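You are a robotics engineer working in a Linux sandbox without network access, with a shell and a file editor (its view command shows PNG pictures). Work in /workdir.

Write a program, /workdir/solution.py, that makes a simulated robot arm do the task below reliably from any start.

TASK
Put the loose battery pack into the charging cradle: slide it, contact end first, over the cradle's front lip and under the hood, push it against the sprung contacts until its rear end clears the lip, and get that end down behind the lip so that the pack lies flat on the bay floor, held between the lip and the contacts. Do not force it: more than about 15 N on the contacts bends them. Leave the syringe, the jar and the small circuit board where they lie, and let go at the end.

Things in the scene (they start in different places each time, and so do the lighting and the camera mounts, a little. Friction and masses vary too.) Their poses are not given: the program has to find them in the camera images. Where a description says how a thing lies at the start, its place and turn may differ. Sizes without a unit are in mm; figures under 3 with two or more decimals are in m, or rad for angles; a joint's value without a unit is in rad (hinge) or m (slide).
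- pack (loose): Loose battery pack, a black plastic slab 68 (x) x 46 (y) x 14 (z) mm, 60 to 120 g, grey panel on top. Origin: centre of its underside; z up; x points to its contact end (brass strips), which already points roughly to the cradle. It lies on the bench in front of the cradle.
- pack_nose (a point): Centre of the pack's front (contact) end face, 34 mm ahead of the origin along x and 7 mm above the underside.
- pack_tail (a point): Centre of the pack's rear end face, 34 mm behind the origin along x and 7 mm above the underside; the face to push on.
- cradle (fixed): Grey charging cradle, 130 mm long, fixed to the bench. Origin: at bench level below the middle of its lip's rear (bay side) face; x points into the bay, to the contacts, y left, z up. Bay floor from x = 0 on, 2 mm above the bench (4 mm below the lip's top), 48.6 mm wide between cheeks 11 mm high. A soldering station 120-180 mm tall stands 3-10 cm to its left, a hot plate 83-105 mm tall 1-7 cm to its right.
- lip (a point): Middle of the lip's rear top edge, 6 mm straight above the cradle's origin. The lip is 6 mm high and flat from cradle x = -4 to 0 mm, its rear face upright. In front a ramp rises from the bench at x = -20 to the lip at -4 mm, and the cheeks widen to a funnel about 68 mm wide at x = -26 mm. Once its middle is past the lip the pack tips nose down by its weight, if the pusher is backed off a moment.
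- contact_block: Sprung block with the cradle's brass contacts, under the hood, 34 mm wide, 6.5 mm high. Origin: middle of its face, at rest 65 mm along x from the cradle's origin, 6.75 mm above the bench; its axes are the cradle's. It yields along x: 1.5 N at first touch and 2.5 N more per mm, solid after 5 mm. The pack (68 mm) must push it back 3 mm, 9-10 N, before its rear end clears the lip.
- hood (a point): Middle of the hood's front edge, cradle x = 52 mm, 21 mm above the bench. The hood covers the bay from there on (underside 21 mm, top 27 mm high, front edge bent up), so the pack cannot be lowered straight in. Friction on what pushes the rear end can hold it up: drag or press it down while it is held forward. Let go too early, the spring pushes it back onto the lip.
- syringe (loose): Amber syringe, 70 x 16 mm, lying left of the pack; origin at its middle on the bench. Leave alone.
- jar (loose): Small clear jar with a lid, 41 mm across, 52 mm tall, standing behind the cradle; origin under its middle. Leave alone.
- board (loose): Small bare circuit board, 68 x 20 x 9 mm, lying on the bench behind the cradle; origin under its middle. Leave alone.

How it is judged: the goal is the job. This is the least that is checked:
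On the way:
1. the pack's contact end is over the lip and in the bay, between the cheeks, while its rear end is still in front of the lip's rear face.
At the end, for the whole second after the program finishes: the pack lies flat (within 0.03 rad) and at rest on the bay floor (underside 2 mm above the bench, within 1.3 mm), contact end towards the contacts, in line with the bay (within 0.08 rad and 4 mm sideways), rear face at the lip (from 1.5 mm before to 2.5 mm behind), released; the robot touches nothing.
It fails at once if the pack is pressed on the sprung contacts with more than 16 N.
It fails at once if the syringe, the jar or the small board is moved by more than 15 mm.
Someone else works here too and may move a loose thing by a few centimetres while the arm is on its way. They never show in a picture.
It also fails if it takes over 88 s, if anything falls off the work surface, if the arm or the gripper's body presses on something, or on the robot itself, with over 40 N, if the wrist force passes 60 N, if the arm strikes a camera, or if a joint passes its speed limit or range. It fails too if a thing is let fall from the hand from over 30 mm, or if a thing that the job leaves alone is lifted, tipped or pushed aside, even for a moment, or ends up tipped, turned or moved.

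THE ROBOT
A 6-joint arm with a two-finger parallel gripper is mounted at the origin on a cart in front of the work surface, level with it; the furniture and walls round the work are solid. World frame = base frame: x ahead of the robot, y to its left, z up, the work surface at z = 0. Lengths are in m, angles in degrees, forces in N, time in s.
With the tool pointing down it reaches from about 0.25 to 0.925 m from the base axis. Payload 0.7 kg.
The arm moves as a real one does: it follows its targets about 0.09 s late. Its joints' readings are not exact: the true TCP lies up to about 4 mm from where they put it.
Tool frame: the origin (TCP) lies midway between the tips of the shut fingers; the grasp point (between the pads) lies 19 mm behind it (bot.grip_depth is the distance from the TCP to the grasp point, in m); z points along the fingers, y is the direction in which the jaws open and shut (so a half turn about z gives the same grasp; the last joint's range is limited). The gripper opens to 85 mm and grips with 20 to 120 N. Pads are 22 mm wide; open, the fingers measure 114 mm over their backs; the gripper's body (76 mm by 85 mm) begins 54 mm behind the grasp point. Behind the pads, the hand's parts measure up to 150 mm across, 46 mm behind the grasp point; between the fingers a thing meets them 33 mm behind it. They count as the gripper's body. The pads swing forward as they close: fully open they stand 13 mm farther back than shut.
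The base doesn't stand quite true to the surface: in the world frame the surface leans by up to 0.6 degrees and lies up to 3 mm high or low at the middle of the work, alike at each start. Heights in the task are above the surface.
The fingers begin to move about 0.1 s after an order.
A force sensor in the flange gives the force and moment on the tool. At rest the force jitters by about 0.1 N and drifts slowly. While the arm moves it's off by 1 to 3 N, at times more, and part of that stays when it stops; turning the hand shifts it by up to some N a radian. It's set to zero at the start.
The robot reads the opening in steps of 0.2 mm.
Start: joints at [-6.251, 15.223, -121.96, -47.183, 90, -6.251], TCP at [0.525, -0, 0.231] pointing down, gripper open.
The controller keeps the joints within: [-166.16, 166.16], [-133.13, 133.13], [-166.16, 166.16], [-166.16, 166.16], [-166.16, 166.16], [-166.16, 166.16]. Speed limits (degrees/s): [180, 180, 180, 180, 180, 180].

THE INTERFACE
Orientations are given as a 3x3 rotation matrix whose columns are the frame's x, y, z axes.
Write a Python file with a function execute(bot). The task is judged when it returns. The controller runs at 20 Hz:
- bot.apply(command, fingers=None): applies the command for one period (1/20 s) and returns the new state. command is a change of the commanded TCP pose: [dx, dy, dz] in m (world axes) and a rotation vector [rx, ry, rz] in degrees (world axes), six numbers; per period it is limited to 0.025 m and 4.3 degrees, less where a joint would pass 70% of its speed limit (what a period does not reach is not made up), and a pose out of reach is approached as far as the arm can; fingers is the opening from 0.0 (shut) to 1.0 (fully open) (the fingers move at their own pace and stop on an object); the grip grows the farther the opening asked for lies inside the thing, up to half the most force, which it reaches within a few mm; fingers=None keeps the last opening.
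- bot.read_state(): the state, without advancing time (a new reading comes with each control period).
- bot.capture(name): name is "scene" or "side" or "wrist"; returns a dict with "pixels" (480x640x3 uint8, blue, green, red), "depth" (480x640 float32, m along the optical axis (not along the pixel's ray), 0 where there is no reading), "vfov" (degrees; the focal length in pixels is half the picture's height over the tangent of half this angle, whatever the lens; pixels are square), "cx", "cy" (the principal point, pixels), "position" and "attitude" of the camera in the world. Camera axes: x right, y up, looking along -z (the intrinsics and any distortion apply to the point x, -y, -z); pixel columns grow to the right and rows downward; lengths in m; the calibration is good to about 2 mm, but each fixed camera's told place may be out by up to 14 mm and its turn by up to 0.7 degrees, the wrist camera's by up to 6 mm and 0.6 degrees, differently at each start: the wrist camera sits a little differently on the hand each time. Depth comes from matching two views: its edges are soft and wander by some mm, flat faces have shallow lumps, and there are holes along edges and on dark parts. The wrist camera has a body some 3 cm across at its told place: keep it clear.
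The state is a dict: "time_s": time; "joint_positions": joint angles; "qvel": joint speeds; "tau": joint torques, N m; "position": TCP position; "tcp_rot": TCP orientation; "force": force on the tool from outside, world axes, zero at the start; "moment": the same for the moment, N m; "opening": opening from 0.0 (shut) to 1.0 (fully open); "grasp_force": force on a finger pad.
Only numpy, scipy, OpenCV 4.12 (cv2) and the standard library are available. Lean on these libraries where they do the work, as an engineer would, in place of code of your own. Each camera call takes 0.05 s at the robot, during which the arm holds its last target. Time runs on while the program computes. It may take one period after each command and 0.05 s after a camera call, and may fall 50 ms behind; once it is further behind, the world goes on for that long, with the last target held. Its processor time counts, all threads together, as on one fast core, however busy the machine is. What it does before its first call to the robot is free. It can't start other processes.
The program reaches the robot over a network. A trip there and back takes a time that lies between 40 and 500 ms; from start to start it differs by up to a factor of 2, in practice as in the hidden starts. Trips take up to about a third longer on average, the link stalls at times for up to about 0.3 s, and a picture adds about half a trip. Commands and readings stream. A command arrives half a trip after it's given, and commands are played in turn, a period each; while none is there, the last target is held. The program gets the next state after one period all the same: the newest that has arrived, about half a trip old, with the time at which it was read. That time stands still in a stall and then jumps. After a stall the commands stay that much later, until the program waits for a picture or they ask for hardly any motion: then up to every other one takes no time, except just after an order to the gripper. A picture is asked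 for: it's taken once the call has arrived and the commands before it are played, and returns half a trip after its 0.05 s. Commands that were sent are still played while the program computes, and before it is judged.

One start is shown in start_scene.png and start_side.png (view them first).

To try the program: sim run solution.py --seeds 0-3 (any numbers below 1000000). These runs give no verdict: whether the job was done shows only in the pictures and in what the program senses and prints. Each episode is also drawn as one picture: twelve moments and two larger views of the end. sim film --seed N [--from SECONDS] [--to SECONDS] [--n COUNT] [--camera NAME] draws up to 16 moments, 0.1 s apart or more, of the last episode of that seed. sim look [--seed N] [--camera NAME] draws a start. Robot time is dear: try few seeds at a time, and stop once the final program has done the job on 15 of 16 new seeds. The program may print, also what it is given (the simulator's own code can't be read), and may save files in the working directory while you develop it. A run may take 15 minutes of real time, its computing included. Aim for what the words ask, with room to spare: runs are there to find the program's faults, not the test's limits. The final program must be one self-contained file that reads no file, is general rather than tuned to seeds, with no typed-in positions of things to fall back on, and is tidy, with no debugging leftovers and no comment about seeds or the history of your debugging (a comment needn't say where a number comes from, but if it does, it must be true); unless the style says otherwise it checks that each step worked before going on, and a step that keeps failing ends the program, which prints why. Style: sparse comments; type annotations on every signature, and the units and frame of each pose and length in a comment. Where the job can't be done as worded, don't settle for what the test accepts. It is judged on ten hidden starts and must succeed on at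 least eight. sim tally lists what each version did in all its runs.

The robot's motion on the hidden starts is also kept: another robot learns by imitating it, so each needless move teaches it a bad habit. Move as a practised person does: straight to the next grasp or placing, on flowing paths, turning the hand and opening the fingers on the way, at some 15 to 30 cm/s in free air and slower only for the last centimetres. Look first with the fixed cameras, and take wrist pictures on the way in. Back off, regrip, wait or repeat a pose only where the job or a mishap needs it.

```bash
cd /workdir; ls -la; sim --help; nproc; python3 -c "import numpy, scipy, cv2, sys; print(sys.version, numpy.__version__, scipy.__version__, cv2.__version__)"
```

View /workdir/start_scene.png

View /workdir/start_side.png

```text
total 936
drwxr-xr-x  3 agent agent   4096 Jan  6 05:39 .
drwxr-xr-x 23 root  root    4096 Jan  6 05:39 ..
drwxr-xr-x  2 agent agent   4096 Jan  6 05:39 pics
-rw-r--r--  1 agent agent 531900 Jan  1  1970 start_scene.png
-rw-r--r--  1 agent agent 411062 Jan  1  1970 start_side.png
usage: sim [-h] {run,look,film,tally} ...

positional arguments:
  {run,look,film,tally}

options:
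  -h, --help            show this help message and exit
4
3.13.15 (main, Aug  5 2026, 12:25:43) [GCC 15.3.0] 2.3.5 1.16.1 4.12.0
```

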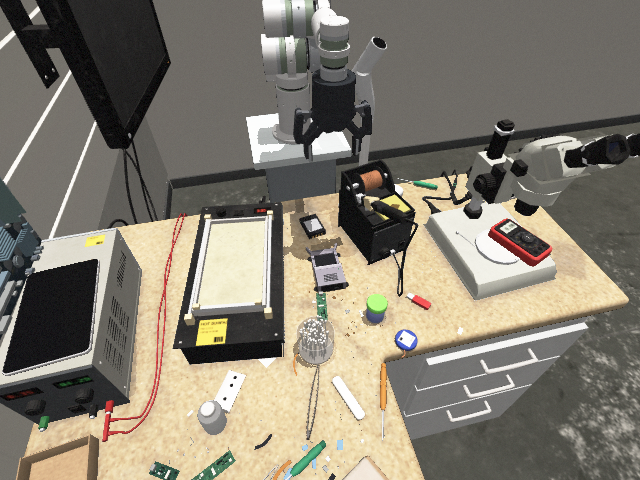

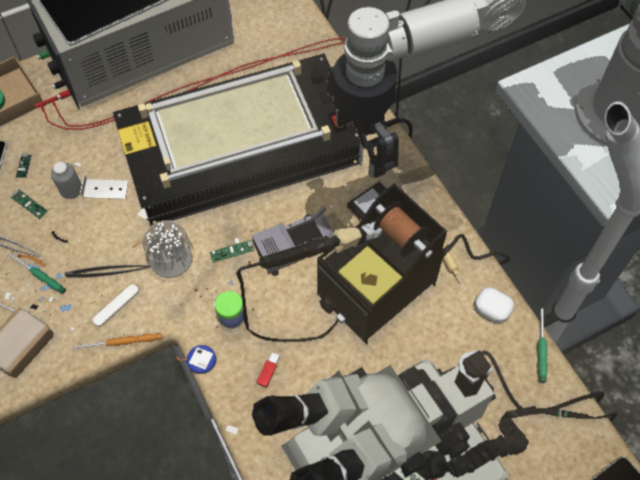

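```bash
cd /workdir; for c in run look film tally; do sim $c --help; done; ls -la pics; sim tally
```

```bash
cd /workdir; sim look --seed 0 --camera wrist; sim look --seed 1; ls pics
```

```text
usage: sim run [-h] [--seeds SEEDS] [--film] program

positional arguments:
  program

options:
  -h, --help     show this help message and exit
  --seeds SEEDS
  --film
usage: sim look [-h] [--seed SEED] [--camera CAMERA]

options:
  -h, --help       show this help message and exit
  --seed SEED
  --camera CAMERA
usage: sim film [-h] [--seed SEED] [--from START] [--to STOP] [--n N]
                [--camera CAMERA]

options:
  -h, --help       show this help message and exit
  --seed SEED
  --from START
  --to STOP
  --n N
  --camera CAMERA
usage: sim tally [-h] [program]

positional arguments:
  program

options:
  -h, --help  show this help message and exit
total 8
drwxr-xr-x 2 agent agent 4096 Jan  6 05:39 .
drwxr-xr-x 3 agent agent 4096 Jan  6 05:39 ..
no runs yet
```

```text
picture: /workdir/pics/look_1.png
picture: /workdir/pics/look_2.png
look_1.png
look_2.png
```

View /workdir/pics/look_1.png

View /workdir/pics/look_2.png

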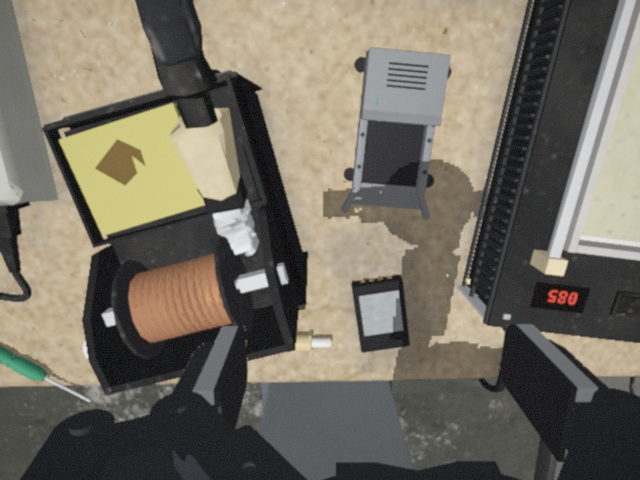

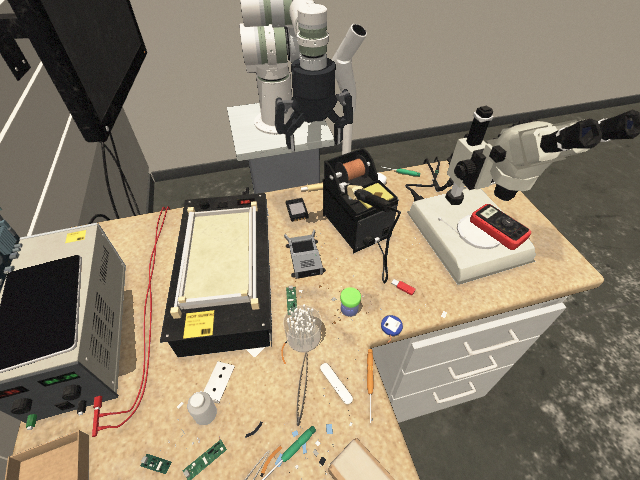

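```bash
cd /workdir; mkdir -p data dev; cat > dev/grab.py <<'E'
import pickle, time, os, numpy as np
def execute(bot):
    s=bot.read_state()
    d={'state':s}
    for n in ('scene','side','wrist'):
        d[n]=bot.capture(n)
        print(n,bot.read_state()['time_s'],{k:v for k,v in d[n].items() if k not in('pixels','depth')})
    print(s, bot.grip_depth, [a for a in dir(bot) if a[0]!='_'])
    name='data/g_%d.pkl'%(time.time_ns()%10**12)
    pickle.dump(d,open(name,'wb')); print(name, os.getcwd())
E
sim run dev/grab.py --seeds 0-5; ls data
```

```text
seed 0: ran (1.91 s)
  peaks (forces smoothed over 0.04 s; joint_speed as a share of its limit): {'wrist_N': 0.02, 'joint_speed': 0.0}
  printed:
    scene 0.1417 {'vfov': 66.12937271669617, 'cx': 322.5143135437617, 'cy': 237.50319677825615, 'position': array([ 1.12724238, -0.18093756,  0.66841721]), 'attitude': array([[ 0.26336353, -0.68874497,  0.67547762],
           [ 0.96465738,  0.19433933, -0.17795606],
           [-0.00870552,  0.69847161,  0.71558481]])}
    side 0.375 {'vfov': 31.306257860520805, 'cx': 315.5342405938272, 'cy': 224.38888935755276, 'position': array([0.88665351, 0.54866063, 1.1838296 ]), 'attitude': array([[-0.87337397, -0.41823773,  0.24958989],
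           [ 0.4870163 , -0.75597582,  0.43739648],
           [ 0.00574821,  0.50356505,  0.86393819]])}
    wrist 0.5583 {'vfov': 58.41885790450054, 'cx': 321.26811772830683, 'cy': 242.69617123445653, 'position': array([0.59510356, 0.01487498, 0.37469082]), 'attitude': array([[-1.29716914e-04,  9.59619127e-01,  2.81302532e-01],
           [-9.99999966e-01, -6.12807068e-05, -2.52080103e-04],
           [-2.24662470e-04, -2.81302555e-01,  9.59619103e-01]])}
    {'time_s': 0.0, 'joint_positions': array([  -6.25093155,   15.25251593, -121.98657517,  -47.16221231,
             90.00029643,   -6.25118504]), 'qvel': array([ 0.08436381, -0.05041742, -0.17075922, -0.10972205, -0.16788282,
            0.0076657 ]), 'tau': array([-3.91305012e-02, -2.15357036e+01,  9.22541559e+00, -2.53736706e+00,
           -6.89920800e-03,  8.34117493e-03]), 'position': array([5.24678985e-01, 3.26694895e-05, 2.30790398e-01]), 'tcp_rot': array([[ 9.99999111e-01,  4.31989359e-06, -1.33324669e-03],
           [ 4.52153879e-06, -9.99999989e-01,  1.51240750e-04],
           [-1.33324602e-03, -1.51246644e-04, -9.99999100e-01]]), 'force': array([0., 0., 0.]), 'moment': array([-4.96448958e-05, -6.98519544e-04,  4.22541737e-04]), 'grasp_force': 0.0, 'opening': 1.0003747072599531} 0.0187 ['PlanningError', 'apply', 'capture', 'grip_depth', 'read_state']
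    data/g_38664014904.pkl /workdir
seed 1: ran (1.94 s)
  peaks (forces smoothed over 0.04 s; joint_speed as a share of its limit): {'wrist_N': 0.02, 'joint_speed': 0.0}
  printed:
    scene 0.15 {'vfov': 66.12937271669617, 'cx': 322.5143135437617, 'cy': 237.50319677825615, 'position': array([ 1.14686171, -0.16020152,  0.66343469]), 'attitude': array([[ 0.26359072, -0.71663133,  0.64572399],
           [ 0.96460215,  0.19032468, -0.18253549],
           [ 0.00791344,  0.67098141,  0.74143194]])}
    side 0.3833 {'vfov': 31.306257860520805, 'cx': 315.5342405938272, 'cy': 224.38888935755276, 'position': array([0.90452048, 0.55275076, 1.2079601 ]), 'attitude': array([[-0.86476602, -0.43284642,  0.25460501],
           [ 0.50217361, -0.74657362,  0.4364052 ],
           [ 0.00118496,  0.50524431,  0.86297554]])}
    wrist 0.575 {'vfov': 58.41885790450054, 'cx': 321.26811772830683, 'cy': 242.69617123445653, 'position': array([0.59510256, 0.01486677, 0.37468581]), 'attitude': array([[-1.29713487e-04,  9.59619177e-01,  2.81302360e-01],
           [-9.99999966e-01, -6.12829593e-05, -2.52060378e-04],
           [-2.24642932e-04, -2.81302384e-01,  9.59619153e-01]])}
    {'time_s': 0.0, 'joint_positions': array([  -6.25083085,   15.25260822, -121.98671561,  -47.16231255,
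             90.00032487,   -6.25091867]), 'qvel': array([-0.03250267,  0.03196529, -0.14583362, -0.04641994,  0.1573201 ,
            0.15512435]), 'tau': array([-3.46047536e-02, -2.15630708e+01,  9.23574492e+00, -2.53426770e+00,
            1.61629948e-02,  1.94280189e-02]), 'position': array([5.24678193e-01, 3.37862628e-05, 2.30788868e-01]), 'tcp_rot': array([[ 9.99999108e-01,  1.42751551e-06, -1.33549155e-03],
           [ 1.63048994e-06, -9.99999988e-01,  1.51983738e-04],
           [-1.33549132e-03, -1.51985780e-04, -9.99999097e-01]]), 'force': array([0., 0., 0.]), 'moment': array([0.00809624, 0.00539718, 0.00305075]), 'grasp_force': 0.0, 'opening': 1.0003747072599531} 0.0187 ['PlanningError', 'apply', 'capture', 'grip_depth', 'read_state']
    data/g_38463488741.pkl /workdir
seed 2: ran (1.99 s)
  peaks (forces smoothed over 0.04 s; joint_speed as a share of its limit): {'wrist_N': 0.02, 'joint_speed': 0.0}
  printed:
    scene 0.2333 {'vfov': 66.12937271669617, 'cx': 322.5143135437617, 'cy': 237.50319677825615, 'position': array([ 1.12001558, -0.17479366,  0.66911382]), 'attitude': array([[ 0.23846575, -0.71955293,  0.65220984],
           [ 0.97099362,  0.16457087, -0.17345839],
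           [ 0.01747775,  0.67465548,  0.73792582]])}
    side 0.425 {'vfov': 31.306257860520805, 'cx': 315.5342405938272, 'cy': 224.38888935755276, 'position': array([0.91180383, 0.55263664, 1.20444322]), 'attitude': array([[-0.85934006, -0.45248303,  0.23831442],
           [ 0.51131449, -0.75144989,  0.41698988],
           [-0.0095995 ,  0.48018973,  0.87711212]])}
    wrist 0.6417 {'vfov': 58.41885790450054, 'cx': 321.26811772830683, 'cy': 242.69617123445653, 'position': array([0.59511182, 0.01485103, 0.37468253]), 'attitude': array([[-1.29680041e-04,  9.59619123e-01,  2.81302544e-01],
           [-9.99999966e-01, -6.12362050e-05, -2.52100825e-04],
           [-2.24694872e-04, -2.81302568e-01,  9.59619099e-01]])}
    {'time_s': 0.0, 'joint_positions': array([  -6.2506953 ,   15.25261167, -121.98665084,  -47.1622217 ,
             90.00021531,   -6.25083788]), 'qvel': array([-0.05357739, -0.07354888,  0.10594909,  0.02158868,  0.07543255,
           -0.11659979]), 'tau': array([-3.90555275e-02, -2.15814673e+01,  9.22460000e+00, -2.53778311e+00,
           -5.00549177e-03, -1.50402739e-02]), 'position': array([5.24678332e-01, 3.45970886e-05, 2.30789025e-01]), 'tcp_rot': array([[ 9.99999107e-01,  2.38564685e-06, -1.33621239e-03],
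           [ 2.58626247e-06, -9.99999989e-01,  1.50135813e-04],
           [-1.33621202e-03, -1.50139134e-04, -9.99999096e-01]]), 'force': array([0., 0., 0.]), 'moment': array([-0.00012429,  0.00117621,  0.00088697]), 'grasp_force': 0.0, 'opening': 1.0003747072599531} 0.0187 ['PlanningError', 'apply', 'capture', 'grip_depth', 'read_state']
    data/g_39579148539.pkl /workdir
seed 3: ran (2.04 s)
  peaks (forces smoothed over 0.04 s; joint_speed as a share of its limit): {'wrist_N': 0.02, 'joint_speed': 0.0}
  printed:
    scene 0.175 {'vfov': 66.12937271669617, 'cx': 322.5143135437617, 'cy': 237.50319677825615, 'position': array([ 1.13218397, -0.16132481,  0.67396498]), 'attitude': array([[ 0.25175319, -0.70802021,  0.65979369],
           [ 0.96768661,  0.17412269, -0.18238399],
           [ 0.0142465 ,  0.68438927,  0.72897762]])}
    side 0.45 {'vfov': 31.306257860520805, 'cx': 315.5342405938272, 'cy': 224.38888935755276, 'position': array([0.88613666, 0.5537575 , 1.20260545]), 'attitude': array([[-0.88514598, -0.40351835,  0.23171004],
           [ 0.46522328, -0.77724977,  0.42361551],
           [ 0.00915994,  0.48275847,  0.87570563]])}
    wrist 0.6833 {'vfov': 58.41885790450054, 'cx': 321.26811772830683, 'cy': 242.69617123445653, 'position': array([0.59510426, 0.01486771, 0.37468717]), 'attitude': array([[-1.29672908e-04,  9.59619067e-01,  2.81302736e-01],
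           [-9.99999966e-01, -6.11711723e-05, -2.52297156e-04],
           [-2.24901544e-04, -2.81302759e-01,  9.59619043e-01]])}
    {'time_s': 0.0, 'joint_positions': array([  -6.25079297,   15.25259355, -121.98675142,  -47.16223315,
             90.00046041,   -6.25097173]), 'qvel': array([-0.08140887,  0.08661279,  0.01697506,  0.05522958, -0.06035451,
           -0.076913  ]), 'tau': array([-5.65230717e-02, -2.16123753e+01,  9.21989825e+00, -2.51436896e+00,
            4.84286512e-03, -2.99974942e-03]), 'position': array([5.24677666e-01, 3.47044003e-05, 2.30788520e-01]), 'tcp_rot': array([[ 9.99999106e-01,  3.01128253e-06, -1.33697850e-03],
           [ 3.21788254e-06, -9.99999988e-01,  1.54525425e-04],
           [-1.33697802e-03, -1.54529589e-04, -9.99999094e-01]]), 'force': array([0., 0., 0.]), 'moment': array([-0.00637372,  0.0009983 ,  0.00485885]), 'grasp_force': 0.0, 'opening': 1.0003747072599531} 0.0187 ['PlanningError', 'apply', 'capture', 'grip_depth', 'read_state']
    data/g_39521908538.pkl /workdir
seed 4: ran (1.77 s)
  peaks (forces smoothed over 0.04 s; joint_speed as a share of its limit): {'wrist_N': 0.02, 'joint_speed': 0.0}
  printed:
    scene 0.125 {'vfov': 66.12937271669617, 'cx': 322.5143135437617, 'cy': 237.50319677825615, 'position': array([ 1.13786394, -0.15299301,  0.6922915 ]), 'attitude': array([[ 0.21983946, -0.72865447,  0.64863956],
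           [ 0.97552812,  0.16152007, -0.14918493],
           [ 0.00393595,  0.66556287,  0.74633141]])}
    side 0.2667 {'vfov': 31.306257860520805, 'cx': 315.5342405938272, 'cy': 224.38888935755276, 'position': array([0.89316998, 0.55126443, 1.20877006]), 'attitude': array([[-0.90128603, -0.36384136,  0.2351658 ],
           [ 0.4325424 , -0.78619813,  0.44136106],
           [ 0.0243015 ,  0.49951173,  0.8659662 ]])}
    wrist 0.4333 {'vfov': 58.41885790450054, 'cx': 321.26811772830683, 'cy': 242.69617123445653, 'position': array([0.59509995, 0.01486857, 0.3746853 ]), 'attitude': array([[-1.29766756e-04,  9.59619167e-01,  2.81302395e-01],
           [-9.99999966e-01, -6.13571633e-05, -2.51996580e-04],
           [-2.24560831e-04, -2.81302419e-01,  9.59619143e-01]])}
    {'time_s': 0.0, 'joint_positions': array([  -6.25080711,   15.25261246, -121.98667927,  -47.1621524 ,
             90.00034588,   -6.2509786 ]), 'qvel': array([-0.01861566,  0.04219297, -0.04958903, -0.11482196, -0.10497   ,
            0.04786581]), 'tau': array([-4.26951897e-02, -2.15976602e+01,  9.21980477e+00, -2.52950684e+00,
           -2.36698470e-02, -1.14274285e-02]), 'position': array([5.24677895e-01, 3.41158428e-05, 2.30788617e-01]), 'tcp_rot': array([[ 9.99999105e-01,  2.88681782e-06, -1.33767349e-03],
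           [ 3.09093749e-06, -9.99999988e-01,  1.52591000e-04],
           [-1.33767303e-03, -1.52594998e-04, -9.99999094e-01]]), 'force': array([0., 0., 0.]), 'moment': array([ 0.00113065, -0.00211469,  0.0098957 ]), 'grasp_force': 0.0, 'opening': 1.0003747072599531} 0.0187 ['PlanningError', 'apply', 'capture', 'grip_depth', 'read_state']
    data/g_43461310476.pkl /workdir
seed 5: ran (2.15 s)
  peaks (forces smoothed over 0.04 s; joint_speed as a share of its limit): {'wrist_N': 0.02, 'joint_speed': 0.0}
  printed:
    scene 0.1167 {'vfov': 66.12937271669617, 'cx': 322.5143135437617, 'cy': 237.50319677825615, 'position': array([ 1.13795755, -0.14821488,  0.66642327]), 'attitude': array([[ 0.25812966, -0.70296115,  0.66273275],
           [ 0.96602452,  0.19694353, -0.16736149],
           [-0.0128723 ,  0.68341706,  0.72991467]])}
    side 0.525 {'vfov': 31.306257860520805, 'cx': 315.5342405938272, 'cy': 224.38888935755276, 'position': array([0.91105032, 0.54180063, 1.19823101]), 'attitude': array([[-0.83847931, -0.47847222,  0.26080027],
           [ 0.5449085 , -0.731605  ,  0.40966919],
           [-0.00521255,  0.48561143,  0.87415924]])}
    wrist 0.775 {'vfov': 58.41885790450054, 'cx': 321.26811772830683, 'cy': 242.69617123445653, 'position': array([0.59511235, 0.01485605, 0.37468566]), 'attitude': array([[-1.29609971e-04,  9.59619136e-01,  2.81302500e-01],
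           [-9.99999966e-01, -6.11699626e-05, -2.52077747e-04],
           [-2.24691366e-04, -2.81302524e-01,  9.59619112e-01]])}
    {'time_s': 0.0, 'joint_positions': array([  -6.25078538,   15.25250568, -121.98670546,  -47.16238672,
             90.00036501,   -6.25110513]), 'qvel': array([ 0.04577654,  0.18053147, -0.08391106, -0.19022341,  0.0251166 ,
            0.00500854]), 'tau': array([-4.06308402e-02, -2.16359107e+01,  9.19890103e+00, -2.51988765e+00,
           -2.92712635e-02,  9.70945005e-03]), 'position': array([5.24678612e-01, 3.43087111e-05, 2.30790089e-01]), 'tcp_rot': array([[ 9.99999113e-01,  5.47495081e-06, -1.33217356e-03],
           [ 5.67787773e-06, -9.99999988e-01,  1.52323954e-04],
           [-1.33217271e-03, -1.52331383e-04, -9.99999101e-01]]), 'force': array([0., 0., 0.]), 'moment': array([-0.00952353, -0.00334953, -0.00081249]), 'grasp_force': 0.0, 'opening': 1.0003747072599531} 0.0187 ['PlanningError', 'apply', 'capture', 'grip_depth', 'read_state']
    data/g_43513853633.pkl /workdir
6 run
g_38463488741.pkl
g_38664014904.pkl
g_39521908538.pkl
g_39579148539.pkl
g_43461310476.pkl
g_43513853633.pkl
```

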